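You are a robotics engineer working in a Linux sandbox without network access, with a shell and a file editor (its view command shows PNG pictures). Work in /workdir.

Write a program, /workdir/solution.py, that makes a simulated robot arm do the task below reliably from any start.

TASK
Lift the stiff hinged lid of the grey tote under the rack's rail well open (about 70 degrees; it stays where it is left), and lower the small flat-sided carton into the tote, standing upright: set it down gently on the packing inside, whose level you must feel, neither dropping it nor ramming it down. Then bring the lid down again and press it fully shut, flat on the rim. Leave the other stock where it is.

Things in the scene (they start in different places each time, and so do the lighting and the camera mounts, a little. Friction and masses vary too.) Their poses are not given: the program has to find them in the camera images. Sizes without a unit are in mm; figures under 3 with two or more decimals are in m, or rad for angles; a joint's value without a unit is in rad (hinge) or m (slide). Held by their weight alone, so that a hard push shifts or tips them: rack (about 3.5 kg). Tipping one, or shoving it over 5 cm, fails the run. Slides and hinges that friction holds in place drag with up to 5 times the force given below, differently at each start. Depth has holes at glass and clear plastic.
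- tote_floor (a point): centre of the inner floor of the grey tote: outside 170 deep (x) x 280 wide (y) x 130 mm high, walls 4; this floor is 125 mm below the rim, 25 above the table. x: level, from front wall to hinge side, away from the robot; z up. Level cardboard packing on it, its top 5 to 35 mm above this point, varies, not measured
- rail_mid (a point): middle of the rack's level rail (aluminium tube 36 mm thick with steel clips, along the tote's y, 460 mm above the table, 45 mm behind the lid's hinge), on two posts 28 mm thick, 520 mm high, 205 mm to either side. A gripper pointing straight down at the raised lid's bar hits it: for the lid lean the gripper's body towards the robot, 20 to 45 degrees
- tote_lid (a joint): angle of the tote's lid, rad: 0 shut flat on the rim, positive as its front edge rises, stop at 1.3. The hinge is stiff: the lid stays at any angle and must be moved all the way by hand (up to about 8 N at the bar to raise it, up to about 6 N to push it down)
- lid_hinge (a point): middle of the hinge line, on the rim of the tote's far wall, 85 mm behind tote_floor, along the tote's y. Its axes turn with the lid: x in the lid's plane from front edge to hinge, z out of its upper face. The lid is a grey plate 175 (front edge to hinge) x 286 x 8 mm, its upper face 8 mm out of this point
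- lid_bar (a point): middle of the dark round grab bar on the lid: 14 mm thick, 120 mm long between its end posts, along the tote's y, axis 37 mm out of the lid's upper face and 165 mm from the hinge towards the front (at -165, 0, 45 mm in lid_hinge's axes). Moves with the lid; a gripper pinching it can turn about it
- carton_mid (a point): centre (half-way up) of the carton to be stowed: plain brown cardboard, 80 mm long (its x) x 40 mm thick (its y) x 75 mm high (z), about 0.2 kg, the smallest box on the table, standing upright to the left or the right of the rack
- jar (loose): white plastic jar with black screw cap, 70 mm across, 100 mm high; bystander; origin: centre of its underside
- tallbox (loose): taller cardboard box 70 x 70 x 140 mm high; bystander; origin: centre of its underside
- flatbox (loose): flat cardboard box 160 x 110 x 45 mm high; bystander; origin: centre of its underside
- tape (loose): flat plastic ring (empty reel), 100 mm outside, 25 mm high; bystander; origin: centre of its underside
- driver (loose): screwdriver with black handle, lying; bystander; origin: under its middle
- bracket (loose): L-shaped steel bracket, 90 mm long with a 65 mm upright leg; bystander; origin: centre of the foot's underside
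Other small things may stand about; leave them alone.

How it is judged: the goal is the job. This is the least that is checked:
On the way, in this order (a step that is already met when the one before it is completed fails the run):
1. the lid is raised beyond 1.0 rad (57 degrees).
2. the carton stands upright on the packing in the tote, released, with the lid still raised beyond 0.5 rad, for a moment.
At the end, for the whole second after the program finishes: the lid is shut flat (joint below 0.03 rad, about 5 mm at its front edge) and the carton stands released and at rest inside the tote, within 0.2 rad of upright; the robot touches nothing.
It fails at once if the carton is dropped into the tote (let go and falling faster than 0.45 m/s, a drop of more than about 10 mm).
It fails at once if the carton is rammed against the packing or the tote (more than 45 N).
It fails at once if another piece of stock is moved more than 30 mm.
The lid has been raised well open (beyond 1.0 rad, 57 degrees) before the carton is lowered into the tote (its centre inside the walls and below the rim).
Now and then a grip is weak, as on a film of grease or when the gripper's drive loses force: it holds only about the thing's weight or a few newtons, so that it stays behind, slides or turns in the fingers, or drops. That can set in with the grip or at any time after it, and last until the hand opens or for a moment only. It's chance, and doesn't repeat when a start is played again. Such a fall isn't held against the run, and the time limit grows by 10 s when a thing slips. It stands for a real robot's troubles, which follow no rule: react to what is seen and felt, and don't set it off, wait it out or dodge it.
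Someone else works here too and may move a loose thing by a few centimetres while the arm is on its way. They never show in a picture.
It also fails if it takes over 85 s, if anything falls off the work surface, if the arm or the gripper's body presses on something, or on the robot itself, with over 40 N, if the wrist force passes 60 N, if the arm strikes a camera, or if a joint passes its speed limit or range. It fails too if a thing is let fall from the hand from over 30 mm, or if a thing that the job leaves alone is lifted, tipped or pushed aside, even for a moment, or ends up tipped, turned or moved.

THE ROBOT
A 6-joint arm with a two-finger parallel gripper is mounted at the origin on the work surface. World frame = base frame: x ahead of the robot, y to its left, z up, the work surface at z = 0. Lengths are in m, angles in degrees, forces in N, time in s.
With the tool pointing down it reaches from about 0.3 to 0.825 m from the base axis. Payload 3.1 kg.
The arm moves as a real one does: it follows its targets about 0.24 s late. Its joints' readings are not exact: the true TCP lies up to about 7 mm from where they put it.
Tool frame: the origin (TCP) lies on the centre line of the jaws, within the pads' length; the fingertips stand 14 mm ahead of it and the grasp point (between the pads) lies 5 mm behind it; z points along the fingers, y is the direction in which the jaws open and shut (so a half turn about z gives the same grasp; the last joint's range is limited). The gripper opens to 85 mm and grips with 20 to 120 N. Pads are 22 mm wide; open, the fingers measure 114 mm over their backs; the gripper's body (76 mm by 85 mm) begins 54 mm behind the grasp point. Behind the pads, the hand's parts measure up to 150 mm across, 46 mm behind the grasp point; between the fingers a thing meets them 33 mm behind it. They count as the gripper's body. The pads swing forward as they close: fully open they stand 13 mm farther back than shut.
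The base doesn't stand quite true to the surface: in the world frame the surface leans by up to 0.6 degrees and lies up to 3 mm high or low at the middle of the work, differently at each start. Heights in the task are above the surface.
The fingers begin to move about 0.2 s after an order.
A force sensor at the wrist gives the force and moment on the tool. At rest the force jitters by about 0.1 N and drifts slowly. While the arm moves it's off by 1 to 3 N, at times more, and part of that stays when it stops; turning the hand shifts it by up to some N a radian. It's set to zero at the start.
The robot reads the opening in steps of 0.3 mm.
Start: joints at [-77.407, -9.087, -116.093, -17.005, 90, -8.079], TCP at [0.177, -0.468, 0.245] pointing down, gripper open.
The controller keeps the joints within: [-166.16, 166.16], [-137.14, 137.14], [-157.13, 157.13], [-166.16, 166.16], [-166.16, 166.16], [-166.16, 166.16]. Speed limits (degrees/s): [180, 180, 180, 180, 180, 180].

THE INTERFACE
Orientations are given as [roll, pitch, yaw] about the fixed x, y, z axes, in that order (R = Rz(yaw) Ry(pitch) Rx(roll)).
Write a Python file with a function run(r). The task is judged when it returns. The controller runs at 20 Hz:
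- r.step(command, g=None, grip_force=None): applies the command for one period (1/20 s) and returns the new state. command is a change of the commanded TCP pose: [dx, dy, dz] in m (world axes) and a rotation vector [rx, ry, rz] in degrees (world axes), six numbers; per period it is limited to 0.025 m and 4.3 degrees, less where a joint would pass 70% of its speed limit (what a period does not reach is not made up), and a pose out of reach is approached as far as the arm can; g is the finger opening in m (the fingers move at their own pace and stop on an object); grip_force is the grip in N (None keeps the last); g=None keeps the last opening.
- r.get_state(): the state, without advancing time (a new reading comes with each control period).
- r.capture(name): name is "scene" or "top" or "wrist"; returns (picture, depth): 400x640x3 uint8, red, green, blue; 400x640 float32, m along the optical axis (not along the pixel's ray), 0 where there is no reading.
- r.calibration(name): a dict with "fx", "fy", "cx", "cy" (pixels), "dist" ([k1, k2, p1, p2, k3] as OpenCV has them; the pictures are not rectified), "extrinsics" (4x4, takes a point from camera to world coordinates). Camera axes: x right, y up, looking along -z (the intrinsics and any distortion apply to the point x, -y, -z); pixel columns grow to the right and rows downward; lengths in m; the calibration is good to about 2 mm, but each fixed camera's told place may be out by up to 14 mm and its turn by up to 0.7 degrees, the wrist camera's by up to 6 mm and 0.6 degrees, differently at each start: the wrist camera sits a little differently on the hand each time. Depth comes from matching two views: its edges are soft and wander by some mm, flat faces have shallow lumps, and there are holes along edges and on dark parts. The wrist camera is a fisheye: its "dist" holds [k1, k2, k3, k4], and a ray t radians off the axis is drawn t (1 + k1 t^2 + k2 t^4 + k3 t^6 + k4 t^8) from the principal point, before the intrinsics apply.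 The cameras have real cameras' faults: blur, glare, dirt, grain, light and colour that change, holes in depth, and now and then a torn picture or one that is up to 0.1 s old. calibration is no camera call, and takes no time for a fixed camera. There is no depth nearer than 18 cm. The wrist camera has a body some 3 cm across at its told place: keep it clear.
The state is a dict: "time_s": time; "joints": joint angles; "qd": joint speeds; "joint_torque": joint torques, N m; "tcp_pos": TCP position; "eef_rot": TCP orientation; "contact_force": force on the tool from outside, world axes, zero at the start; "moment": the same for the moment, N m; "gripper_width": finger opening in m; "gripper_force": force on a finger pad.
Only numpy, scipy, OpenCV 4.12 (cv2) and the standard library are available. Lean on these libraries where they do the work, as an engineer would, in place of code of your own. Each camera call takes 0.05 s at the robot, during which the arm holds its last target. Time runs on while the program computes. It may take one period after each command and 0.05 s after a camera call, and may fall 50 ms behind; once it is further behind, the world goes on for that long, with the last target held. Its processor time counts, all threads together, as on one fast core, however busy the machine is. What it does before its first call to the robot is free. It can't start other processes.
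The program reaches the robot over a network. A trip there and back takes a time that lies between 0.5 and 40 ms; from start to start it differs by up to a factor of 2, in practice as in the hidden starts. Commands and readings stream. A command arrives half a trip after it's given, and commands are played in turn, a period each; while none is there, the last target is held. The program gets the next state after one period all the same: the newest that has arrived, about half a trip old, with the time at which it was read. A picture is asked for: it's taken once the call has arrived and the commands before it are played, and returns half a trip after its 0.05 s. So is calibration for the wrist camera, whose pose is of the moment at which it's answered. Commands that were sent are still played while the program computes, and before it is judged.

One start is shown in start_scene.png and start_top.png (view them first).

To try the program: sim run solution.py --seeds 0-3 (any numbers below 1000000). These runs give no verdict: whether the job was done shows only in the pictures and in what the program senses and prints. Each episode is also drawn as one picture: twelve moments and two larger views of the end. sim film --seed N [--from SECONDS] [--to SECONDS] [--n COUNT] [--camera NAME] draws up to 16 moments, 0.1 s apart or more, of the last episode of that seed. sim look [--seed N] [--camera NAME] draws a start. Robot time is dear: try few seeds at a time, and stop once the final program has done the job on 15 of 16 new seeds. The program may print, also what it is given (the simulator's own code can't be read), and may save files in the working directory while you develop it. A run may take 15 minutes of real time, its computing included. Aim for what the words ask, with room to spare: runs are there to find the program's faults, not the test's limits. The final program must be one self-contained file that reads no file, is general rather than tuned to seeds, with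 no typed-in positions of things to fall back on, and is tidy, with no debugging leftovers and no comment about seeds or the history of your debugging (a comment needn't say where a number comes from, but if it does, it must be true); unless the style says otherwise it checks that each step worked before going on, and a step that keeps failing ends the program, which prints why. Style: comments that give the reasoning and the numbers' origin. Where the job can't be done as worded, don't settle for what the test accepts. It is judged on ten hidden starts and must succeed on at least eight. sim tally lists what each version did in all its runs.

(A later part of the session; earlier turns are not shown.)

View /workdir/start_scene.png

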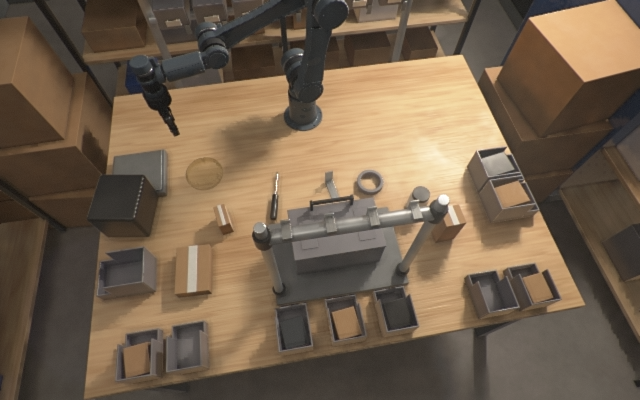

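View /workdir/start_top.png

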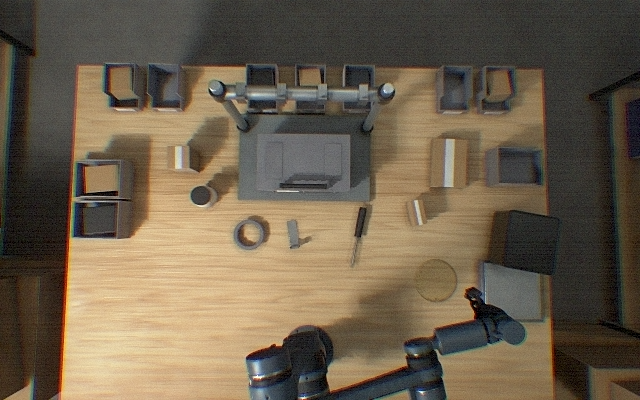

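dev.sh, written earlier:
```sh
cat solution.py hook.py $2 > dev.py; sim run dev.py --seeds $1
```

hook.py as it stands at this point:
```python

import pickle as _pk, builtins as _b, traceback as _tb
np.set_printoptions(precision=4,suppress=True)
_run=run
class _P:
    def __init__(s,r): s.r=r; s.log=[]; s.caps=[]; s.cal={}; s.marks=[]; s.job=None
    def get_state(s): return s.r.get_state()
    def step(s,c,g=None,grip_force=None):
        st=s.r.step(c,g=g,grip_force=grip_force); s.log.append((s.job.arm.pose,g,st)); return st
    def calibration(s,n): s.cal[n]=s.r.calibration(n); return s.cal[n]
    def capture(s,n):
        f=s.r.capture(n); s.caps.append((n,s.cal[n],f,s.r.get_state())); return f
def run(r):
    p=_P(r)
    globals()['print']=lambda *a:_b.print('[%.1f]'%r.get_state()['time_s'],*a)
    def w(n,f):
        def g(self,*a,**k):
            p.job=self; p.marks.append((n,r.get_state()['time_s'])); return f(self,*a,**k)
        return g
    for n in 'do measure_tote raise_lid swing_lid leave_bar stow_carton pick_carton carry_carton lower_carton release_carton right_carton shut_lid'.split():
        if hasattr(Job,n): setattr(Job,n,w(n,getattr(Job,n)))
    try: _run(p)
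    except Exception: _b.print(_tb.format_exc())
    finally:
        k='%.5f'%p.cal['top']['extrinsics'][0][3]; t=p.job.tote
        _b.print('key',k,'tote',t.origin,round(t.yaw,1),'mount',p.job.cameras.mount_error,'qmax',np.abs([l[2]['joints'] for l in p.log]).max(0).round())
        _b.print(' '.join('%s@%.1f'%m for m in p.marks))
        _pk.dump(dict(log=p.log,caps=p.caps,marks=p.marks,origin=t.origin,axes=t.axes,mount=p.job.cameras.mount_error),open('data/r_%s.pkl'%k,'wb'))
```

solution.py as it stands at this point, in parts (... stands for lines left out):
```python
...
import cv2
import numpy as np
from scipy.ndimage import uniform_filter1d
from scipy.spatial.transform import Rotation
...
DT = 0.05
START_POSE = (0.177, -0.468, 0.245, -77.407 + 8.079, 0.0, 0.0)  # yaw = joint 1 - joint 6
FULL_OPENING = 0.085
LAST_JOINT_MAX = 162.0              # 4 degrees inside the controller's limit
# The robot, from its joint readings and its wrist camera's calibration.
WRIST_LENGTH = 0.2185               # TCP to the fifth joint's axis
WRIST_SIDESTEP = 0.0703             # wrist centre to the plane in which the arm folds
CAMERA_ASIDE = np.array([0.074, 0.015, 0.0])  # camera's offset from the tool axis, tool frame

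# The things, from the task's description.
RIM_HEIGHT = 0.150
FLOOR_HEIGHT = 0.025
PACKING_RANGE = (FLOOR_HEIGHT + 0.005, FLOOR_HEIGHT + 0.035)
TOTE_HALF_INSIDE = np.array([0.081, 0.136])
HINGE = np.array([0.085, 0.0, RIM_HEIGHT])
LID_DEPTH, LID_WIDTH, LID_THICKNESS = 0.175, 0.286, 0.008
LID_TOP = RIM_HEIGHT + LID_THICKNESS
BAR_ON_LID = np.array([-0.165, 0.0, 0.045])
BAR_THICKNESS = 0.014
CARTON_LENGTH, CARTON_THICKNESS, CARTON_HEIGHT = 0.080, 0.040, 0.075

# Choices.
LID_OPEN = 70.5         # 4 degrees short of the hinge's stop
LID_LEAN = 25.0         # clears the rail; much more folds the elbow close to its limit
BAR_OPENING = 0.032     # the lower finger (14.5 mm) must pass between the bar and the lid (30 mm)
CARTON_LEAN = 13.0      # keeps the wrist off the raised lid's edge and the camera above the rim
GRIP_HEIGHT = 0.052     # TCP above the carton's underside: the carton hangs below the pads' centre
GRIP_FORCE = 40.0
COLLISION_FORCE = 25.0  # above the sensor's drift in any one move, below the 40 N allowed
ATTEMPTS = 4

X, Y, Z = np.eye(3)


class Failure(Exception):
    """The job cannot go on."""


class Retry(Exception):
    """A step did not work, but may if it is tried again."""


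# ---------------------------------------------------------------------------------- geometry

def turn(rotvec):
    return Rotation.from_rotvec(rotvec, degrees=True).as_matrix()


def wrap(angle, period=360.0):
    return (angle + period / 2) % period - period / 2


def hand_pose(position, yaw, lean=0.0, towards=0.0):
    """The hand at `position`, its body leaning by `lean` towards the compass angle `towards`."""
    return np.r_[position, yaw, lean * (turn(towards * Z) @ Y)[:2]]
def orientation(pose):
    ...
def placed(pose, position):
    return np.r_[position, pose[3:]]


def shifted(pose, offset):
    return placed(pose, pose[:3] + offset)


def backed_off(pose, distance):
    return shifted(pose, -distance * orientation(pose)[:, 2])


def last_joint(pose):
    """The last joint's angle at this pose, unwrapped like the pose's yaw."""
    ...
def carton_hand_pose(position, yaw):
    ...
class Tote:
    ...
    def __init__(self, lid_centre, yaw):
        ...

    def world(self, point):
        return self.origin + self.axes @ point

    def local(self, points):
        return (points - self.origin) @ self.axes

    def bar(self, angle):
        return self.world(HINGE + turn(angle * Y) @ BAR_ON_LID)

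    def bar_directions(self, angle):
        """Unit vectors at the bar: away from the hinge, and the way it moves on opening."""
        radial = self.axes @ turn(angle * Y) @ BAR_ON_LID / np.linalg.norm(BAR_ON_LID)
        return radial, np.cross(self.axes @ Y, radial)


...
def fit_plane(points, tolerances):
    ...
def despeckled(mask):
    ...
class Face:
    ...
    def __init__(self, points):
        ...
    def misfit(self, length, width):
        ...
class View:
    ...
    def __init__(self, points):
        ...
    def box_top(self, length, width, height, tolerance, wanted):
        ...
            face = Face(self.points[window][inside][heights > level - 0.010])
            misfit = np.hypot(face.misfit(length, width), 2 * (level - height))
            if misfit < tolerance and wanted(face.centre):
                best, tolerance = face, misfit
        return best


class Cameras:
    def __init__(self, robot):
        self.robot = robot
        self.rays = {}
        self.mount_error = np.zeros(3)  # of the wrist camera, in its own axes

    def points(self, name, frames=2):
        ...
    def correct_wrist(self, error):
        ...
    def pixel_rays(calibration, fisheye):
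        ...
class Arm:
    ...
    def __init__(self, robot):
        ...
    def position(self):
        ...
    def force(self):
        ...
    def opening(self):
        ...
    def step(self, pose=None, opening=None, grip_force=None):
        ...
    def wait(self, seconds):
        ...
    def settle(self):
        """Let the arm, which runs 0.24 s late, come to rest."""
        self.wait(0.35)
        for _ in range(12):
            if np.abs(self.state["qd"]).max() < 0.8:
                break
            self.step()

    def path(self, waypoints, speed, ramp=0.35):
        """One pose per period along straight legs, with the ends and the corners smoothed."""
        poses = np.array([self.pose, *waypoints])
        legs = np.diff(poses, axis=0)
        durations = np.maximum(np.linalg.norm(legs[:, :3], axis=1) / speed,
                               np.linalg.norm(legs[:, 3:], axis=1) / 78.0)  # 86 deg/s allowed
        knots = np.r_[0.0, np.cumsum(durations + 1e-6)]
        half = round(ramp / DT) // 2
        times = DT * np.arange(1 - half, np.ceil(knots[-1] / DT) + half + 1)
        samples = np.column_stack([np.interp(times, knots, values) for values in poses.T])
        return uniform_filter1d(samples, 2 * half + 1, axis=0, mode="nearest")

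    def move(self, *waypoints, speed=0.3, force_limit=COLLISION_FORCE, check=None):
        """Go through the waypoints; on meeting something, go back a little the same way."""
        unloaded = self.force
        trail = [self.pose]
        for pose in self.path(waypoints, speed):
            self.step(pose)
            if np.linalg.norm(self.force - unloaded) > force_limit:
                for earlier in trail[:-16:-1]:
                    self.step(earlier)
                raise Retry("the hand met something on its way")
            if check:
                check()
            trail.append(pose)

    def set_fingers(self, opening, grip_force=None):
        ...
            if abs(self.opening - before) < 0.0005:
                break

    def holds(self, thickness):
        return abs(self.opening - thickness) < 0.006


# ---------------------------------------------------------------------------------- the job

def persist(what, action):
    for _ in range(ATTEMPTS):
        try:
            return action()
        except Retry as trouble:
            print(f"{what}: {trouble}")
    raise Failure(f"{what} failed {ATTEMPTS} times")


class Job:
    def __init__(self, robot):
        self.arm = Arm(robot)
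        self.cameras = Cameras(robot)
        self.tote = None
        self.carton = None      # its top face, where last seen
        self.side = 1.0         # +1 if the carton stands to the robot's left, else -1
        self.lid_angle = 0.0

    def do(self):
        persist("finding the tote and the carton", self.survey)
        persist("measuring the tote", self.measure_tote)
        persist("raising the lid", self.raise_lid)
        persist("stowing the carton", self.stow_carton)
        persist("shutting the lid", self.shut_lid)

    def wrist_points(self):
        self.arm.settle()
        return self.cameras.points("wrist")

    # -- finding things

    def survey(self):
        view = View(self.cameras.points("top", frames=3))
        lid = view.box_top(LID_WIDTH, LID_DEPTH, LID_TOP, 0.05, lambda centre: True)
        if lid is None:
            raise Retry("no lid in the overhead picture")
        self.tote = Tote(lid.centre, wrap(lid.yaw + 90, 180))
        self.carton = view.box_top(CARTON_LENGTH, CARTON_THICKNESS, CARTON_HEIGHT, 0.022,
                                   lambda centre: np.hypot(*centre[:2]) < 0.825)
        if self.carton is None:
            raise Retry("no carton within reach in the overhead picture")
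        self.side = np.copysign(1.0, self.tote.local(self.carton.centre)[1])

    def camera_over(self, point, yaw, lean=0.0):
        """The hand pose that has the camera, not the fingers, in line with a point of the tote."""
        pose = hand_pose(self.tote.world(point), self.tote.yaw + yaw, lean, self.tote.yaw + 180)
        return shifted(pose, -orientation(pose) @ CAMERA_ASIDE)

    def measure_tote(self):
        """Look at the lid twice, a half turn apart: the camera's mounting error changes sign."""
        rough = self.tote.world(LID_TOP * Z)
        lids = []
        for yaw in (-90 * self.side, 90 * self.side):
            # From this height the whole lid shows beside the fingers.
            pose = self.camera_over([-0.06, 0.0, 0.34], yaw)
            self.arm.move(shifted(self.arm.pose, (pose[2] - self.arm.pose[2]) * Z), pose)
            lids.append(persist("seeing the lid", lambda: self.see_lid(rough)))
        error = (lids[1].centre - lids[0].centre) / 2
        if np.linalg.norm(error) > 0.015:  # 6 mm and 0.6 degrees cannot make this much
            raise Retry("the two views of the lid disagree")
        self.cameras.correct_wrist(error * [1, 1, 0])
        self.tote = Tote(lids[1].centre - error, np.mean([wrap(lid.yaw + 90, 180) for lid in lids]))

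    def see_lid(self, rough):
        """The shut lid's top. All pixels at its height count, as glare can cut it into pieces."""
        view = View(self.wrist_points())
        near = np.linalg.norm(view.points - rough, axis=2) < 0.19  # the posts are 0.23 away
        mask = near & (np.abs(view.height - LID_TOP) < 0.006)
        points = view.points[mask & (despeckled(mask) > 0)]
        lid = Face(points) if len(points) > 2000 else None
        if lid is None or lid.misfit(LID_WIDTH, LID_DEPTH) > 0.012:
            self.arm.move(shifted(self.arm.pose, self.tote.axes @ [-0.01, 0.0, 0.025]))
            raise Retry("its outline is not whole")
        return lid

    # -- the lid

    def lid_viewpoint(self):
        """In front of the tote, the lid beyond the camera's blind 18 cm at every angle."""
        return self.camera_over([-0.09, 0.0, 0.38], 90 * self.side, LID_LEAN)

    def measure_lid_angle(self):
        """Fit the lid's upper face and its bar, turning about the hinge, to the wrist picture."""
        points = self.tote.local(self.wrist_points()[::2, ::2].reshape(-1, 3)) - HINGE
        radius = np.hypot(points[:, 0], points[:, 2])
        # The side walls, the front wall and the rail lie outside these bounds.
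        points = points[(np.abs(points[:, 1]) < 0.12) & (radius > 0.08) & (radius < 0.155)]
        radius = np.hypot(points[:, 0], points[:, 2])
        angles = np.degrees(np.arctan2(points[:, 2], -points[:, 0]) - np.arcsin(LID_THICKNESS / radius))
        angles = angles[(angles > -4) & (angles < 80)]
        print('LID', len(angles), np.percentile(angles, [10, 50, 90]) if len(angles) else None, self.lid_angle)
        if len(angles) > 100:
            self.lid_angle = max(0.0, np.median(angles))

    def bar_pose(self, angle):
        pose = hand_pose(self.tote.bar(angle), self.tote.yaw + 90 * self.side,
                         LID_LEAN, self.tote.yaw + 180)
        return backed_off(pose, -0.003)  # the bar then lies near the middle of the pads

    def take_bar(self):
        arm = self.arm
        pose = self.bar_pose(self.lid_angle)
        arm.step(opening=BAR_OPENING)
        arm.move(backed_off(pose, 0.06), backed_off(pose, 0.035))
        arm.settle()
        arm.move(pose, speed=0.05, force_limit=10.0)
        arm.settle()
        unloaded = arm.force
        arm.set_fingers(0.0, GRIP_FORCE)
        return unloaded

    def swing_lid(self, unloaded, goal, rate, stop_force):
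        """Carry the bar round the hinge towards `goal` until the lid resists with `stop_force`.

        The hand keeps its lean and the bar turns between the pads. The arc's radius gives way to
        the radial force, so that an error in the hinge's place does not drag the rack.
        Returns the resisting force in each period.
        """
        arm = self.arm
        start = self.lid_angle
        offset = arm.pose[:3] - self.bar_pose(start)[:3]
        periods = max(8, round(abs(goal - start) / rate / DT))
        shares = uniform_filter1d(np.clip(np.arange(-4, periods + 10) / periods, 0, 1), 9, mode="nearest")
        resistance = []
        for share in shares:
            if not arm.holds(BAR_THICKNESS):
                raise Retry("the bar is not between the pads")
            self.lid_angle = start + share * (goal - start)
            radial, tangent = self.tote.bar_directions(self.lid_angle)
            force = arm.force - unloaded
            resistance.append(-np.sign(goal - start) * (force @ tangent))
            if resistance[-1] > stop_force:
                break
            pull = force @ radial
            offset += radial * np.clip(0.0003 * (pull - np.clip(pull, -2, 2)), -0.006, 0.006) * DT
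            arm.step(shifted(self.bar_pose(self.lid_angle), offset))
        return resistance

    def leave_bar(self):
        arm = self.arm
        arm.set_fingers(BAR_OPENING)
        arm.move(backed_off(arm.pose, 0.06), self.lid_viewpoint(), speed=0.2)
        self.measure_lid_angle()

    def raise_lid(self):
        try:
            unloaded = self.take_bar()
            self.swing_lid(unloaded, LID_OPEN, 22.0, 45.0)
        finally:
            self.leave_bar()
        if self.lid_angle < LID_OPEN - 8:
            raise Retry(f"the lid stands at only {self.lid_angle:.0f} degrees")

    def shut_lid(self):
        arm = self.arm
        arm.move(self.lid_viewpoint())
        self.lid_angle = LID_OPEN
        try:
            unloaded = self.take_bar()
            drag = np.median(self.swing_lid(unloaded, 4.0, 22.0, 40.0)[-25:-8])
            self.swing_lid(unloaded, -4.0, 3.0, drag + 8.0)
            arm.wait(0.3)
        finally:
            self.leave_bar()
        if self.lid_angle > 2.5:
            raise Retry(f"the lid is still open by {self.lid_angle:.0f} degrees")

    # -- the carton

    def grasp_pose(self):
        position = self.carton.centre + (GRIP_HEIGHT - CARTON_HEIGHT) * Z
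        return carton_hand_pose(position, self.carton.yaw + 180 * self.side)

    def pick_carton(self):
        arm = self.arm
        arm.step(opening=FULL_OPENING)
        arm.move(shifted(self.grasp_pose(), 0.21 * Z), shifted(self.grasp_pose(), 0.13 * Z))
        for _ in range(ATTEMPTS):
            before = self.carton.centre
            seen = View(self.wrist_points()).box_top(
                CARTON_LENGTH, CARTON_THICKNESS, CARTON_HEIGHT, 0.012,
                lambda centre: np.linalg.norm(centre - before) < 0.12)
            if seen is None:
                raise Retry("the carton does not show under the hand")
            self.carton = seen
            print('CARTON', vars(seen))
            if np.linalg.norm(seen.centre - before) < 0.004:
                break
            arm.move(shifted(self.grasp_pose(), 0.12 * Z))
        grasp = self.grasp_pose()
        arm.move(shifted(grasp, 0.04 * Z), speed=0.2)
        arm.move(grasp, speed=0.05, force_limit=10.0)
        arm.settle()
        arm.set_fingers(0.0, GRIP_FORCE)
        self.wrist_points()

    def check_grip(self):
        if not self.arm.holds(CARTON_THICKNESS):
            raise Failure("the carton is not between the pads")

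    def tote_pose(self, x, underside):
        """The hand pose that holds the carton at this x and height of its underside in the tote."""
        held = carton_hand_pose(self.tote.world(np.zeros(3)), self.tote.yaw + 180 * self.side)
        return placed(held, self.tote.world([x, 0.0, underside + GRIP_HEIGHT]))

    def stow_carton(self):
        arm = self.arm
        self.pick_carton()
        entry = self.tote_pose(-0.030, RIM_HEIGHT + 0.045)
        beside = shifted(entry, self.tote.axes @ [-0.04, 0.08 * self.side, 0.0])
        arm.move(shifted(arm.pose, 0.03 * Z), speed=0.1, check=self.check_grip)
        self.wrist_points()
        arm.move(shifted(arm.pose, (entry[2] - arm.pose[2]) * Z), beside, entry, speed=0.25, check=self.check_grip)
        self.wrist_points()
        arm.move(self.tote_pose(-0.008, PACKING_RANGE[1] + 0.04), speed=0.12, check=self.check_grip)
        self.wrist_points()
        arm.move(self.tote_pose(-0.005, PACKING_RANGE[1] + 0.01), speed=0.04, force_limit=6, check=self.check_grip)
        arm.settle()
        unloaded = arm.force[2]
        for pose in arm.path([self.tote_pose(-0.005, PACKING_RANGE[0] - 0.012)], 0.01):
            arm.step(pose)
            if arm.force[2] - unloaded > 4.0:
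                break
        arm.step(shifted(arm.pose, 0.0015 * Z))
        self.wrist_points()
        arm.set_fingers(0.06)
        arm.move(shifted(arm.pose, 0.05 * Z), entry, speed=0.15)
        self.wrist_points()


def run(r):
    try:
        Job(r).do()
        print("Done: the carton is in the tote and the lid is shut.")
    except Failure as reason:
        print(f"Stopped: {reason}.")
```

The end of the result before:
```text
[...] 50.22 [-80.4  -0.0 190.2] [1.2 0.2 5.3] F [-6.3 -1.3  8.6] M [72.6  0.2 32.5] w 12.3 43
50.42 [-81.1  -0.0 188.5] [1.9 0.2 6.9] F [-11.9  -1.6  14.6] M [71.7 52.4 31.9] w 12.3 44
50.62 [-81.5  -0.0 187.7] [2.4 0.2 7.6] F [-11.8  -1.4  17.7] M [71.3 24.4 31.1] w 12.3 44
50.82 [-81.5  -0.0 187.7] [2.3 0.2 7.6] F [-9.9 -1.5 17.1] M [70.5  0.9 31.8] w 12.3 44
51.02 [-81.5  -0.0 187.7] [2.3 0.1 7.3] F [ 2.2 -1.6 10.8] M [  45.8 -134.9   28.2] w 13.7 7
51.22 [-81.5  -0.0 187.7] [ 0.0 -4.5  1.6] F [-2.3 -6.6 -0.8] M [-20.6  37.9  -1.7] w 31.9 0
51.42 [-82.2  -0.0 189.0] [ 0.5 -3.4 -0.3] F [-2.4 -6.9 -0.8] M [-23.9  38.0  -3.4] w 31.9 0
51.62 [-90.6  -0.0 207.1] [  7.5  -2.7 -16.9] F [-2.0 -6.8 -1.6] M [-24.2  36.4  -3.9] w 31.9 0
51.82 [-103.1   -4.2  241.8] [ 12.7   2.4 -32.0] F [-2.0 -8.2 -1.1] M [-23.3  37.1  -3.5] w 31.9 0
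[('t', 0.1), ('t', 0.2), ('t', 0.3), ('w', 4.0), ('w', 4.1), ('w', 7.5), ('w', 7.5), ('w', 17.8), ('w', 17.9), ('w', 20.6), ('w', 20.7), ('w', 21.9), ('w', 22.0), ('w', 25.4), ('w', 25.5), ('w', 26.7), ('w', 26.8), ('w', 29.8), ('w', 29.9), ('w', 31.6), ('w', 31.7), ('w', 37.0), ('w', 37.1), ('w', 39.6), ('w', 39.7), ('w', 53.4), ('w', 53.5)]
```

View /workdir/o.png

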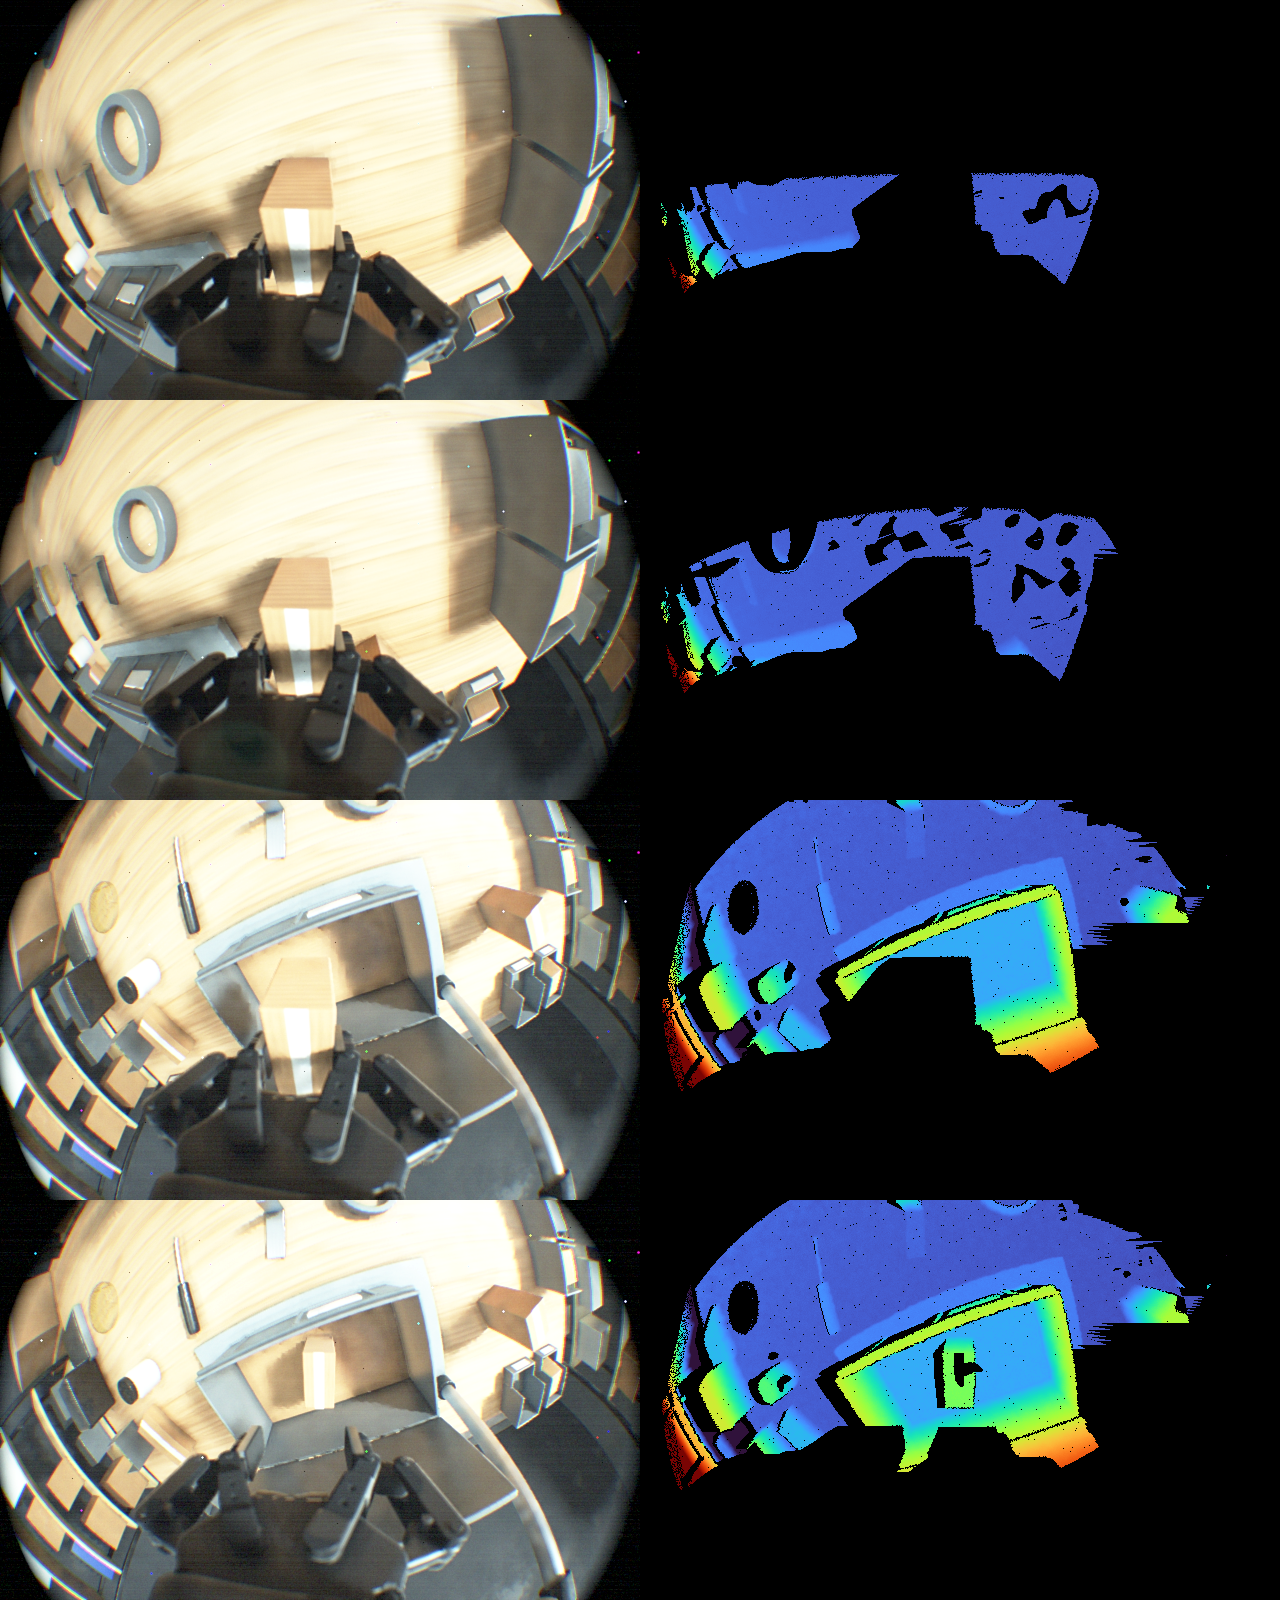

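```bash
cd /workdir; python3 - <<'E'
s=open('solution.py').read()
a=s.index("# ---------------------------------------------------------------------------------- the job")
s=s[:a]+'''# ---------------------------------------------------------------------------------- the job

def persist(what, action):
    for _ in range(ATTEMPTS):
        try:
            return action()
        except Retry as trouble:
            print(f"{what}: {trouble}")
    raise Failure(f"{what} failed {ATTEMPTS} times")


class Job:
    def __init__(self, robot):
        self.arm = Arm(robot)
        self.cameras = Cameras(robot)
        self.tote = None
        self.carton = None      # its top face on the table; None when it has left that place
        self.sense = 1.0        # the way the hand turns to face the robot: +1 left, -1 right
        self.lid_angle = 0.0

    def do(self):
        persist("finding the tote and the carton", self.survey)
        persist("measuring the tote", self.measure_tote)
        persist("raising the lid", self.raise_lid)
        persist("stowing the carton", self.stow_carton)
        persist("shutting the lid", self.shut_lid)

    def wrist_points(self):
        self.arm.settle()
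        return self.cameras.points("wrist")

    def camera_over(self, point, yaw, lean=0.0):
        """The hand pose that has the camera, not the fingers, in line with a point of the tote."""
        pose = hand_pose(self.tote.world(point), self.tote.yaw + yaw, lean, self.tote.yaw + 180)
        return shifted(pose, -orientation(pose) @ (CAMERA_ON_HAND * [1, 1, 0]))

    def inspect_tote(self, *waypoints):
        """Look at the lid and into the tote, from beyond the camera's blind 18 cm."""
        self.arm.move(*waypoints, self.camera_over([-0.09, 0.0, 0.38], 90 * self.sense, LID_LEAN),
                      speed=0.2)
        points = self.wrist_points()
        self.lid_angle = fit_lid_angle(self.tote.local(points))
        return points

    # -- finding things

    def survey(self):
        view = View(self.cameras.points("top", frames=3))
        lid = view.box_top(LID_WIDTH, LID_DEPTH, LID_TOP, 0.05, within_reach)
        if lid is None:
            raise Retry("no lid shows from overhead")
        self.tote = Tote(lid.centre, wrap(lid.yaw + 90, 180))
        self.carton = spot_carton(view)
        self.sense = np.copysign(1.0, self.tote.local(self.carton.centre)[1])

    def measure_tote(self):
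        """Look at the lid twice, a half turn apart: the camera's mounting error changes sign."""
        arm = self.arm
        lids = []
        for yaw in (-90 * self.sense, 90 * self.sense):
            pose = self.camera_over([-0.06, 0.0, 0.34], yaw)  # the lid shows beside the fingers
            arm.move(at_height(arm.pose, pose[2]), pose)
            lids.append(persist("seeing the lid", self.see_lid))
        arm.adopt_position()
        error = (lids[1].centre - lids[0].centre) / 2
        if np.linalg.norm(error) > 0.015:  # 6 mm and 0.6 degrees cannot make this much
            raise Retry("the two views of the lid disagree")
        self.cameras.correct_wrist(error * [1, 1, 0])
        yaw = np.mean([wrap(lid.yaw + 90, 180) for lid in lids])
        self.tote = Tote(lids[1].centre - error, yaw)

    def see_lid(self):
        """The shut lid's top. All pixels at its height count, as glare can cut it into pieces."""
        view = View(self.wrist_points())
        # The lid's half sizes, and 35 mm for the overhead camera's error; the posts lie outside.
        bounds = np.array([LID_DEPTH, LID_WIDTH]) / 2 + 0.035
        mask = (np.abs(self.tote.local(view.points)[..., :2]) < bounds).all(axis=2)
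        mask &= np.abs(view.height - LID_TOP) < 0.006
        points = view.points[mask & (despeckled(mask) > 0)]
        lid = Face(points) if len(points) > 2000 else None
        if lid is None or lid.misfit(LID_WIDTH, LID_DEPTH) > 0.012:
            self.arm.move(shifted(self.arm.pose, self.tote.axes @ [-0.01, 0.0, 0.025]))
            raise Retry("its outline is not whole")
        return lid

    # -- the lid

    def raise_lid(self):
        try:
            unloaded = self.take_bar()
            self.swing_lid(unloaded, LID_OPEN, LID_RATE, LID_FORCE_MAX)
        finally:
            self.leave_bar()
        if self.lid_angle < LID_OPEN - 4:  # any lower, and it hangs in the carton's way
            raise Retry(f"the lid stands at only {self.lid_angle:.0f} degrees")

    def shut_lid(self):
        """Swing the lid nearly shut, then creep on until the rim adds 8 N to the hinge's drag."""
        try:
            unloaded = self.take_bar()
            drag = self.swing_lid(unloaded, min(4.0, self.lid_angle), LID_RATE, LID_FORCE_MAX)
            self.swing_lid(unloaded, -4.0, 3.0, min(max(drag, LID_DRAG) + 8.0, LID_FORCE_MAX))
            self.arm.wait(0.2)
        finally:
            points = self.leave_bar()
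        slope = lid_slope(View(points), self.tote) if self.lid_angle < 5 else self.lid_angle
        if slope > 0.9:  # half of the 0.03 rad that counts as shut
            raise Retry(f"the lid is still open by {slope:.1f} degrees")

    def bar_pose(self, angle):
        pose = hand_pose(self.tote.bar(angle), self.tote.yaw + 90 * self.sense,
                         LID_LEAN, self.tote.yaw + 180)
        return backed_off(pose, -0.002)  # the bar then lies 16 mm in from the fingertips

    def take_bar(self):
        """Pinch the bar; returns the force reading just before, as the zero for this lean."""
        arm = self.arm
        pose = self.bar_pose(self.lid_angle)
        arm.step(opening=BAR_OPENING)
        arm.move(backed_off(pose, 0.06), backed_off(pose, 0.035), speed=0.2)
        arm.settle()
        arm.move(pose, speed=PROBING_SPEED, force_limit=PROBING_FORCE)
        arm.settle()
        unloaded = arm.mean_force()
        arm.set_fingers(0.0, BAR_GRIP)
        return unloaded

    def swing_lid(self, unloaded, goal, rate, stop_force):
        """Carry the bar round the hinge to `goal`, or until the lid resists with `stop_force`.

        The hand keeps its lean and the bar turns between the pads. The arc's radius gives way to
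        the radial force, so that an error in the hinge's place does not drag the rack.
        Returns the median force with which the lid resisted.
        """
        arm = self.arm
        start = self.lid_angle
        offset = arm.pose[:3] - self.bar_pose(start)[:3]
        periods = max(1, round(abs(goal - start) / rate / DT))
        progress = np.clip(np.arange(-4, periods + 9) / periods, 0, 1)
        resistance = []
        for share in uniform_filter1d(progress, 9, mode="nearest"):
            if not arm.holds(BAR_THICKNESS):
                raise Retry("the bar is not between the pads")
            self.lid_angle = start + share * (goal - start)
            radial, tangent = self.tote.arc_directions(arm.position)
            force = arm.force - unloaded
            resistance.append(-np.sign(goal - start) * (force @ tangent))
            if resistance[-1] > stop_force or np.linalg.norm(force) > LID_FORCE_MAX:
                arm.halt()
                break
            offset += radial * (force @ radial) * ARC_YIELD * DT
            arm.step(shifted(self.bar_pose(self.lid_angle), offset))
        return np.median(resistance)

    def leave_bar(self):
        self.arm.set_fingers(BAR_OPENING)
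        return self.inspect_tote(backed_off(self.arm.pose, 0.06))

    # -- the carton

    def stow_carton(self):
        arm = self.arm
        if self.carton is None:
            self.carton = persist("looking for the carton", lambda: spot_carton(
                View(self.cameras.points("top", frames=3))))
        way_out = []
        persist("picking the carton up", self.pick_carton)
        try:
            self.carry_carton()
            way_out = [self.entry_pose()]
            self.lower_carton()
        except Dropped as trouble:
            print(trouble)
        self.carton = None
        arm.step(opening=RELEASE_OPENING)
        if not carton_in_tote(self.tote.local(self.inspect_tote(*way_out))):
            raise Retry("it is not in the tote")

    def check_grip(self):
        if self.arm.opening < CARTON_THICKNESS - 0.006:
            raise Dropped("the carton has slipped from the fingers")

    def grasp_pose(self):
        """Square to the carton if the last joint allows; else the closing jaws swivel it a little.

        The hand goes the other way round only if that is squarer by more than 10 degrees.
        """
        position = self.carton.centre + (GRIP_HEIGHT - CARTON_HEIGHT) * Z
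        yaws = self.carton.yaw + 180 * np.array([self.sense, -self.sense])
        this_way, other_way = (carton_hand_pose(position, yaw) for yaw in yaws)
        if abs(this_way[3] - yaws[0]) <= abs(other_way[3] - yaws[1]) + 10:
            return this_way
        self.sense = -self.sense
        return other_way

    def tote_pose(self, x, underside):
        """The hand pose that holds the carton at this x and height of its underside in the tote."""
        pose = carton_hand_pose(self.tote.origin, self.tote.yaw + 180 * self.sense)
        return placed(pose, self.tote.world([x, 0.0, underside + GRIP_HEIGHT]))

    def entry_pose(self):
        """Midway between the front wall (x = -81 mm) and the raised lid's edge (x = 25 mm).

        The carton clears the rim even if it has slid the 37 mm down to the fingertips.
        """
        return self.tote_pose(-0.028, RIM_HEIGHT + 0.048)

    def aim_at_carton(self):
        """Hover over the carton until it shows where it was last seen: it may have been moved."""
        arm = self.arm
        hover = 0.125 * Z  # its top is then just beyond the camera's blind 18 cm
        for _ in range(ATTEMPTS + 1):
            pose = shifted(self.grasp_pose(), hover)
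            if np.linalg.norm(pose[:2] - arm.pose[:2]) > 0.1:  # come in above the other stock
                arm.move(shifted(pose, 0.08 * Z), pose)
            else:
                arm.move(at_height(arm.pose, pose[2]), pose)
            before = self.carton.centre
            seen = View(self.wrist_points()).box_top(
                CARTON_LENGTH, CARTON_THICKNESS, CARTON_HEIGHT, 0.009,
                lambda centre: np.linalg.norm(centre - before) < 0.15)
            if seen is None:
                hover = hover + [-0.02, 0.0, 0.025]  # glare falls elsewhere from another place
                continue
            self.carton = seen
            if np.linalg.norm(seen.centre - before) < 0.005:
                return
        raise Failure("the carton does not show standing upright under the hand")

    def pick_carton(self):
        arm = self.arm
        arm.step(opening=FULL_OPENING)
        self.aim_at_carton()
        gap = np.abs(self.tote.local(self.carton.centre)[:2]) - TOTE_HALF_INSIDE
        if np.linalg.norm(np.maximum(gap, 0)) < 0.085:  # the open hand is 150 mm across
            raise Failure("the carton stands too close to the tote for the hand")
        grasp = self.grasp_pose()
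        arm.move(shifted(grasp, 0.035 * Z), speed=0.2)  # the fingertips are 10 mm above its top
        arm.settle()
        arm.move(grasp, speed=PROBING_SPEED, force_limit=PROBING_FORCE)
        arm.wait(0.15)
        arm.set_fingers(0.0, CARTON_GRIP)
        if not arm.holds(CARTON_THICKNESS):
            arm.set_fingers(FULL_OPENING)
            raise Retry("the jaws did not close on its flat sides")
        arm.move(shifted(grasp, 0.06 * Z), speed=0.12, check=self.check_grip)
        slid, turned = self.see_hold()
        if slid or turned:
            self.put_back()

    def see_hold(self):
        """Whether the carton has slid down in the fingers, and whether it hangs askew.

        A well held carton is too near for depth: it shows as a hole whose far end is the lower
        edge on the camera's side. One that has slid down reaches into the range of the depth.
        """
        points = self.wrist_points()
        self.check_grip()
        pose = self.arm.pose
        axes = turn(pose[3] * Z)
        underside = self.arm.position - GRIP_HEIGHT * Z
        points = (points - underside) @ axes
        camera = (orientation(pose) @ CAMERA_ON_HAND) @ axes + GRIP_HEIGHT * Z
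        below = (np.abs(points - [0.0, 0.0, -0.02]) < [0.06, 0.015, 0.02]).all(axis=2)
        # Where the rays that reach the background pass the level of the carton's underside.
        beyond = points[points[..., 2] < -0.04]
        passing = camera + (beyond - camera) * camera[2] / (camera[2] - beyond[:, 2:])
        passing = passing[(np.abs(passing[:, 1]) < 0.012) & (passing[:, 0] < 0.075), 0]
        shift = np.percentile(passing, 1) - CARTON_LENGTH / 2 if len(passing) > 30 else np.inf
        print('HOLD', despeckled(below).sum(), len(passing), shift)
        return despeckled(below).sum() > 40, abs(shift) > 0.013  # 13 mm is a turn of 15 degrees

    def put_back(self):
        """Stand a badly held carton where it came from, to grip it afresh."""
        grasp = self.grasp_pose()
        self.arm.move(at_height(grasp, self.arm.pose[2]), shifted(grasp, 0.045 * Z),
                      speed=CARRYING_SPEED, check=self.check_grip)
        self.set_down(shifted(grasp, -0.012 * Z))
        raise Retry("the carton had shifted in the fingers")

    def carry_carton(self):
        arm = self.arm
        entry = self.entry_pose()
        side = np.sign(self.tote.local(arm.position)[1])
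        before_lid = shifted(entry, self.tote.axes @ [-0.02, 0.13 * side, 0.0])
        arm.move(at_height(arm.pose, entry[2]), before_lid, entry,
                 speed=CARRYING_SPEED, check=self.check_grip)
        _, turned = self.see_hold()  # one that has only slid just meets the packing sooner
        if turned:
            self.put_back()

    def lower_carton(self):
        """Go down aslant, away from the front wall as the hand passes under the lid's edge."""
        self.arm.move(self.tote_pose(-0.008, PACKING_RANGE[1] + 0.04), speed=0.08,
                      force_limit=PROBING_FORCE, check=self.check_grip)
        self.set_down(self.tote_pose(-0.005, PACKING_RANGE[0] - 0.012))

    def set_down(self, lowest):
        """Creep down until the carton is felt to stand, and only then let go."""
        arm = self.arm
        arm.settle()
        hanging = arm.mean_force()[2]
        speed = TOUCH_SPEED
        support = 0.0
        while support < TOUCH_FORCE - 1 and arm.pose[2] > lowest[2] + 1e-4:
            for pose in arm.path([lowest], speed):
                arm.step(pose)
                self.check_grip()
                if arm.force[2] - hanging > TOUCH_FORCE:
                    arm.halt()
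                    speed = TOUCH_SPEED / 2
                    break
            arm.wait(0.15)
            support = arm.mean_force()[2] - hanging  # a real contact outlasts the motion
        # In a weak grip the fingers slide down a standing carton, and only its 2 N weight goes.
        if support < 1.2:
            raise Failure("nothing is felt under the carton")
        arm.set_fingers(RELEASE_OPENING)


def run(r):
    try:
        Job(r).do()
        print("Done: the carton is in the tote and the lid is shut.")
    except Failure as reason:
        print(f"Stopped: {reason}.")
'''
def rep(a,b):
    global s
    assert s.count(a)==1,a
    s=s.replace(a,b)
rep("CAMERA_ASIDE = np.array([0.074, 0.015, 0.0])  # camera's offset from the tool axis, tool frame","CAMERA_ON_HAND = np.array([0.074, 0.015, -0.129])  # in the tool frame")
rep("GRIP_FORCE = 40.0\n","""RELEASE_OPENING = 0.06  # 10 mm free on each side of the carton, and the hand stays narrow
CARTON_GRIP = 40.0      # twenty times its weight
BAR_GRIP = 25.0         # light, so that the bar turns easily between the pads
LID_RATE = 18.0         # degrees/s
LID_FORCE_MAX = 45.0    # above five times the hinge's 8 N, below the wrist's 60 N
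ARC_YIELD = 0.00012     # m/s per N; much more oscillates, with the arm's lag and stiffness
CARRYING_SPEED = 0.22
TOUCH_SPEED = 0.014     # the arm is about 6 N/mm stiff, so stopping adds some 10 N at this speed
TOUCH_FORCE = 5.0       # above the sensor's 1 to 3 N error in motion
PROBING_SPEED = 0.035   # for moves on which the fingers could land on something
PROBING_FORCE = 8.0
""")
rep("BAR_THICKNESS = 0.014\n","BAR_THICKNESS = 0.014\nLID_DRAG = 6.0                      # at the bar, pushing it down\n")
rep('''    """A step did not work, but may if it is tried again."""
''','''    """A step did not work, but may if it is tried again."""


class Blocked(Retry):
    """A move met something."""


class Dropped(Retry):
    """The carton has left the fingers."""
''')
rep('raise Retry("the hand met','raise Blocked("the hand met')
rep('''        self.arm.move(self.tote_pose(-0.008, PACKING_RANGE[1] + 0.04), speed=0.08,
                      force_limit=PROBING_FORCE, check=self.check_grip)
''','''        try:
            self.arm.move(self.tote_pose(-0.008, PACKING_RANGE[1] + 0.04), speed=0.07,
                          force_limit=PROBING_FORCE, check=self.check_grip)
        except Blocked:
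            self.arm.move(self.entry_pose(), speed=CARRYING_SPEED, check=self.check_grip)
            self.put_back()
''')
rep("def backed_off","def at_height(pose, z):\n    return placed(pose, [pose[0], pose[1], z])\n\n\ndef backed_off")
a=s.index("    def bar_directions"); b=s.index("        return radial, np.cross")
s=s[:a]+'''    def arc_directions(self, point):
        """Unit vectors at a point of the lid: away from the hinge, and its way on opening."""
        radial = self.axes @ ((self.local(point) - HINGE) * [1, 0, 1])
        radial /= np.linalg.norm(radial)
'''+s[b:]
rep("class Cameras:",'''def within_reach(point):
    return 0.3 < np.hypot(point[0], point[1]) < 0.825


def spot_carton(overhead):
    carton = overhead.box_top(CARTON_LENGTH, CARTON_THICKNESS, CARTON_HEIGHT, 0.022, within_reach)
    if carton is None:
        raise Retry("no upright carton shows within reach")
    return carton


def fit_lid_angle(local):
    """The angle at which the lid's plate and bar cover most of these points (tote coordinates)."""
    points = local[::2, ::2].reshape(-1, 3) - HINGE
    radius = np.hypot(points[:, 0], points[:, 2])
    # A slice between the bar's posts, through the space that the lid's outer part sweeps.
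    swept = (np.abs(points[:, 1]) < 0.05) & (radius > 0.11) & (radius < 0.19) & (points[:, 2] > 0.002)
    if swept.sum() < 20:
        raise Retry("the lid does not show in the wrist picture")
    x, _, z = points[swept].T
    angles = np.arange(0.0, 75.0, 0.25)
    cos, sin = np.cos(np.radians(angles))[:, None], np.sin(np.radians(angles))[:, None]
    along, out = x * cos - z * sin, x * sin + z * cos
    off_plate = np.maximum(np.abs(out - LID_THICKNESS / 2) - LID_THICKNESS / 2, 0.0)
    off_bar = np.hypot(along - BAR_ON_LID[0], out - BAR_ON_LID[2]) - BAR_THICKNESS / 2
    score = np.exp(-(off_plate / 0.004) ** 2) + np.exp(-(off_bar / 0.004) ** 2)
    return angles[score.sum(axis=1).argmax()]


def lid_slope(view, tote):
    """The nearly shut lid's angle to the table; in one picture the camera's own tilt cancels."""
    on_lid = (np.abs(tote.local(view.points) - LID_TOP * Z) < [0.07, 0.12, 0.02]).all(axis=2)
    if on_lid.sum() < 500:
        raise Retry("the lid does not show on the rim")
    plane = fit_plane(view.points[on_lid], (0.012, 0.005, 0.003))
    return np.degrees((view.table - plane)[:2] @ tote.axes[:2, 0])


def carton_in_tote(local):
    """Whether these points (tote coordinates) show the carton standing on the packing."""
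    inside = (np.abs(local[..., :2]) < TOTE_HALF_INSIDE - 0.012).all(axis=2)
    inside &= local[..., 2] < RIM_HEIGHT - 0.005
    if inside.sum() < 500:
        raise Failure("the inside of the tote cannot be seen")
    packing = np.percentile(local[inside, 2], 30)
    raised = inside & (local[..., 2] > packing + 0.03)
    raised &= despeckled(raised) > 0
    if raised.sum() < 100:
        return False
    height = np.percentile(local[raised, 2], 80) - packing
    print('INTOTE', packing, height, raised.sum(), np.median(local[raised], 0))
    if abs(height - CARTON_HEIGHT) > 0.008:
        raise Failure("the carton has fallen over in the tote")
    return True


class Cameras:''')
rep("    def path(self",'''    def adopt_position(self):
        """At rest and free, the arm is at its target: the given start was only good to some mm."""
        self.wait(0.2)
        self.pose = placed(self.pose, self.position)

    def halt(self):
        """Stop short, by taking back half of the lead that the target has over the arm."""
        self.step(placed(self.pose, (self.pose[:3] + self.position) / 2))

    def mean_force(self):
        readings = []
        for _ in range(3):
            self.step()
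            readings.append(self.force)
        return np.mean(readings, axis=0)

    def path(self''')
open('solution.py','w').write(s)
h=open('hook.py').read()
h=h.replace("    try: _run(p)","""    def sp(n,f):
        def g(*a,**k):
            v=f(*a,**k); print(n,np.r_[v.centre,v.length,v.width,v.yaw] if isinstance(v,Face) else v); return v
        return g
    for n in ('fit_lid_angle','lid_slope'): globals()[n]=sp(n,globals()[n])
    View.box_top=sp('box',View.box_top); Job.see_lid=sp('lid',Job.see_lid)
    try: _run(p)""").replace("release_carton","set_down")
h=h.replace("        _pk.dump(","""        T=np.array([l[2]['time_s'] for l in p.log]); F=np.array([l[2]['contact_force'] for l in p.log]); o=[]
        for (n,t0),(_,t1) in zip(p.marks,p.marks[1:]):
            if n in('swing_lid','set_down'):
                if n=='set_down': z=F[T<=t0][-1]; t1=min(t1,max(t0+1,t1-2.5))
                elif not o or o[-1][0]!=n: z=F[T<=t0-.55][-1]
                m=(T>=t0)&(T<=t1)
                if m.any(): o.append((n,float(np.linalg.norm(F[m]-z,axis=1).max().round(1))))
        _b.print(o)
        _pk.dump(""")
open('hook.py','w').write(h)
E
cat > off.py <<'E'
from solution import *
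import solution,pickle,types
d=pickle.load(open('data/r_0.42717.pkl','rb'))
class R:
    def calibration(s,n): return s.c[1]
    def capture(s,n): return s.c[2]
    def get_state(s): return d['caps'][0][3]
r=R(); j=Job(r); j.cameras.mount_error=d['mount']; t=Tote(np.zeros(3),0); t.origin=d['origin']; t.axes=d['axes']
def at(T):
    r.c=min(d['caps'],key=lambda c:abs(c[3]['time_s']-T)); j.arm.state=r.c[3]; j.arm.pose=[l[0] for l in d['log'] if l[2]['time_s']<=T][-1]; return j.cameras.points('wrist')
print(fit_lid_angle(t.local(at(17.8))),fit_lid_angle(t.local(at(53.4))),lid_slope(View(at(53.4)),t),carton_in_tote(t.local(at(17.8))),carton_in_tote(t.local(at(39.6))))
for T in (29.8,31.6):
    P=at(T); j.wrist_points=lambda:P; print(j.see_hold())
E
python3 off.py
```

```text
INTOTE 0.04069527875164042 0.07562571684403938 1964 [-0.01535013  0.00364169  0.11564817]
72.0 0.25 0.08317922822378372 False True
HOLD 0 1100 0.0015890443625167158
(np.False_, np.False_)
HOLD 0 889 0.0020221017417153334
(np.False_, np.False_)
```

```bash
cd /workdir; cat > ed.py <<'E'
s=open('solution.py').read()
def rep(a,b):
    global s
    assert s.count(a)==1,a
    s=s.replace(a,b); open('solution.py','w').write(s)
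E
python3 - <<'E'
from ed import rep
rep('''        way_out = []
''','')
rep('''            way_out = [self.entry_pose()]
''','')
rep('''        if not carton_in_tote(self.tote.local(self.inspect_tote(*way_out))):
''','''        way_out = self.entry_pose()
        if self.tote.distance(arm.pose[:3]) > 0:
            way_out = at_height(arm.pose, way_out[2])
        if not carton_in_tote(self.tote.local(self.inspect_tote(way_out))):
''')
rep('''        gap = np.abs(self.tote.local(self.carton.centre)[:2]) - TOTE_HALF_INSIDE
        if np.linalg.norm(np.maximum(gap, 0)) < 0.085:''','''        if self.tote.distance(self.carton.centre) < 0.085:''')
rep('''    def bar(self''','''    def distance(self, point):
        """How far a point lies outside the opening, seen from above."""
        return np.linalg.norm(np.maximum(np.abs(self.local(point)[:2]) - TOTE_HALF_INSIDE, 0.0))

    def bar(self''')
rep('''        arm.step(opening=FULL_OPENING)
''','''        if arm.holds(CARTON_THICKNESS) and arm.state["gripper_force"] > 5:
            raise Failure("the way is blocked with the carton in the hand")
        arm.step(opening=FULL_OPENING)
''')
E
time sh dev.sh 1-4
```

```text
seed 1: ran (56.32 s, 0.08 s of it while the program computed)
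  peaks (forces smoothed over 0.04 s; joint_speed as a share of its limit): {'wrist_N': 22.69, 'joint_speed': 0.47}
  printed:
    [0.2] box [  0.5821   0.0164   0.1546   0.2735   0.1702 -88.4454]
    [0.2] box [ 0.4513 -0.338   0.0662  0.0744  0.0351 19.491 ]
    [3.8] lid [  0.5886  -0.0031   0.1543   0.2804   0.1701 -87.5687]
    [7.3] lid [  0.6032   0.0003   0.1546   0.2826   0.1721 -86.8658]
    [18.9] fit_lid_angle 70.75
    [21.9] box [ 0.468  -0.3548  0.0729  0.085   0.0401 20.1405]
    [23.1] box [ 0.4669 -0.3554  0.0727  0.0821  0.0396 20.0248]
    [28.1] HOLD 0 1280 0.0006545614570552735
    [31.5] HOLD 0 1208 0.0002594717327392554
    [41.2] fit_lid_angle 70.75
    [41.2] INTOTE 0.055348678485761554 0.07640181089133355 1001 [-0.0156 -0.0012  0.131 ]
    [54.9] fit_lid_angle 0.0
    [54.9] lid_slope 0.23267091171461968
    [54.9] Done: the carton is in the tote and the lid is shut.
    key 0.41227 tote [ 0.5984 -0.0013 -0.0036] 2.8 mount [-0.0073 -0.0014 -0.0004] qmax [ 78.  26. 140.  75. 102. 161.]
    do@0.0 measure_tote@0.2 raise_lid@7.5 swing_lid@11.7 leave_bar@16.3 stow_carton@18.9 pick_carton@18.9 carry_carton@28.1 lower_carton@31.5 set_down@33.2 shut_lid@41.2 swing_lid@45.3 swing_lid@49.7 leave_bar@52.2
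    [('swing_lid', 18.7), ('set_down', 15.5), ('swing_lid', 18.5), ('swing_lid', 23.2)]
seed 2: ran (59.63 s, 0.08 s of it while the program computed)
  peaks (forces smoothed over 0.04 s; joint_speed as a share of its limit): {'wrist_N': 25.54, 'joint_speed': 0.48}; upsets: ['carton was moved 19 mm at 23.9 s']
  printed:
    [0.2] box [  0.5849  -0.0072   0.1754   0.2687   0.1639 -81.3742]
    [0.2] box [ 0.4709 -0.3674  0.0853  0.0649  0.0385  3.8768]
    [4.3] seeing the lid: its outline is not whole
    [5.5] seeing the lid: its outline is not whole
    [6.2] lid [  0.5742  -0.0105   0.1558   0.2792   0.1702 -81.167 ]
    [9.9] lid [  0.5732  -0.0035   0.1555   0.2788   0.1696 -81.4782]
    [21.6] fit_lid_angle 70.75
    [24.6] box [ 0.4767 -0.3791  0.0688  0.0802  0.0401  5.9505]
    [25.7] box [ 0.4771 -0.379   0.0686  0.0802  0.0391  6.1542]
    [30.8] HOLD 0 1356 -0.0012644799688763808
    [34.2] HOLD 0 1312 -0.002021666641964806
    [44.5] fit_lid_angle 70.5
    [44.5] INTOTE 0.05257133117097265 0.07574838607943035 971 [-0.0148 -0.0011  0.1275]
    [58.2] fit_lid_angle 0.0
    [58.2] lid_slope 0.2562511563356999
    [58.2] Done: the carton is in the tote and the lid is shut.
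    key 0.41395 tote [ 0.5762 -0.0066 -0.0023] 8.7 mount [-0.0001 -0.0034 -0.001 ] qmax [ 77.  30. 143.  72. 102. 162.]
    do@0.0 measure_tote@0.2 raise_lid@10.2 swing_lid@14.4 leave_bar@18.9 stow_carton@21.6 pick_carton@21.6 carry_carton@30.8 lower_carton@34.2 set_down@35.9 shut_lid@44.5 swing_lid@48.6 swing_lid@53.0 leave_bar@55.5
    [('swing_lid', 17.5), ('set_down', 15.8), ('swing_lid', 16.0), ('swing_lid', 25.8)]
seed 3: ran (60.27 s, 0.08 s of it while the program computed)
  peaks (forces smoothed over 0.04 s; joint_speed as a share of its limit): {'wrist_N': 26.79, 'joint_speed': 0.48}; upsets: ['carton was moved 25 mm at 23.0 s']
  printed:
    [0.2] box [  0.5744  -0.0532   0.166    0.275    0.163  -84.1467]
    [0.2] box [  0.4695  -0.376    0.0808   0.0706   0.0342 -19.0206]
    [4.3] seeing the lid: its outline is not whole
    [5.4] seeing the lid: its outline is not whole
    [6.1] lid [  0.5697  -0.0403   0.1557   0.2786   0.1677 -83.3616]
    [9.8] lid [  0.5775  -0.0408   0.1568   0.2801   0.1693 -83.3161]
    [21.4] fit_lid_angle 69.75
    [24.4] box [  0.4585  -0.3352   0.0707   0.0803   0.0404 -17.3666]
    [25.7] box [  0.4597  -0.3354   0.0707   0.0825   0.0389 -16.43  ]
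    [30.8] HOLD 0 1297 0.0007357295988587101
    [33.9] HOLD 0 1244 0.0008406690903911065
    [45.1] fit_lid_angle 69.75
    [45.1] INTOTE 0.03940643114913985 0.07573427477790545 911 [-0.0133 -0.0018  0.1142]
    [58.9] fit_lid_angle 0.0
    [58.9] lid_slope 0.09349001447186467
    [58.9] Done: the carton is in the tote and the lid is shut.
    key 0.41354 tote [ 0.5761 -0.0402 -0.0018] 6.7 mount [-0.0039  0.0006  0.0002] qmax [ 77.  27. 143.  74. 101. 161.]
    do@0.0 measure_tote@0.2 raise_lid@10.0 swing_lid@14.2 leave_bar@18.8 stow_carton@21.4 pick_carton@21.4 carry_carton@30.8 lower_carton@33.9 set_down@35.7 shut_lid@45.1 swing_lid@49.2 swing_lid@53.5 leave_bar@56.1
    [('swing_lid', 22.2), ('set_down', 19.8), ('swing_lid', 19.3), ('swing_lid', 26.8)]
seed 4: ran (57.39 s, 0.06 s of it while the program computed)
  peaks (forces smoothed over 0.04 s; joint_speed as a share of its limit): {'wrist_N': 24.03, 'joint_speed': 0.5}
  printed:
    [0.2] box [  0.5751  -0.0031   0.1512   0.2728   0.1648 -84.8729]
    [0.2] box [  0.4815   0.3729   0.0671   0.0708   0.0333 -11.9638]
    [3.8] lid [  0.5857  -0.0082   0.1532   0.2809   0.1705 -83.6475]
    [7.3] lid [  0.5808  -0.0056   0.1528   0.2803   0.1712 -83.632 ]
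    [19.0] fit_lid_angle 71.5
    [22.0] box [  0.4864   0.3706   0.0701   0.083    0.039  -11.4004]
    [23.1] box [  0.4861   0.3701   0.0696   0.0819   0.0394 -12.0915]
    [28.1] HOLD 0 1267 0.0017316365024427627
    [31.6] HOLD 0 1210 0.002087787293205412
    [42.6] fit_lid_angle 71.25
    [42.6] INTOTE 0.03529960973971644 0.07623633254642134 998 [-0.0107 -0.0001  0.1106]
    [56.0] fit_lid_angle 0.25
    [56.0] lid_slope 0.11470548342559117
    [56.0] Done: the carton is in the tote and the lid is shut.
    key 0.41248 tote [ 0.5858 -0.0066 -0.005 ] 6.4 mount [-0.0023  0.0015  0.0005] qmax [ 78.  31. 142.  73. 102. 160.]
    do@0.0 measure_tote@0.2 raise_lid@7.6 swing_lid@11.7 leave_bar@16.2 stow_carton@19.0 pick_carton@19.0 carry_carton@28.1 lower_carton@31.6 set_down@33.3 shut_lid@42.6 swing_lid@46.8 swing_lid@51.2 leave_bar@53.3
    [('swing_lid', 23.6), ('set_down', 15.6), ('swing_lid', 20.0), ('swing_lid', 24.4)]
seed 1 drawn, picture: /workdir/pics/film_9_1.png
seed 2 drawn, picture: /workdir/pics/film_9_2.png
seed 3 drawn, picture: /workdir/pics/film_9_3.png
seed 4 drawn, picture: /workdir/pics/film_9_4.png
4 run

real	1m18.521s
user	0m0.026s
sys	0m0.018s
```

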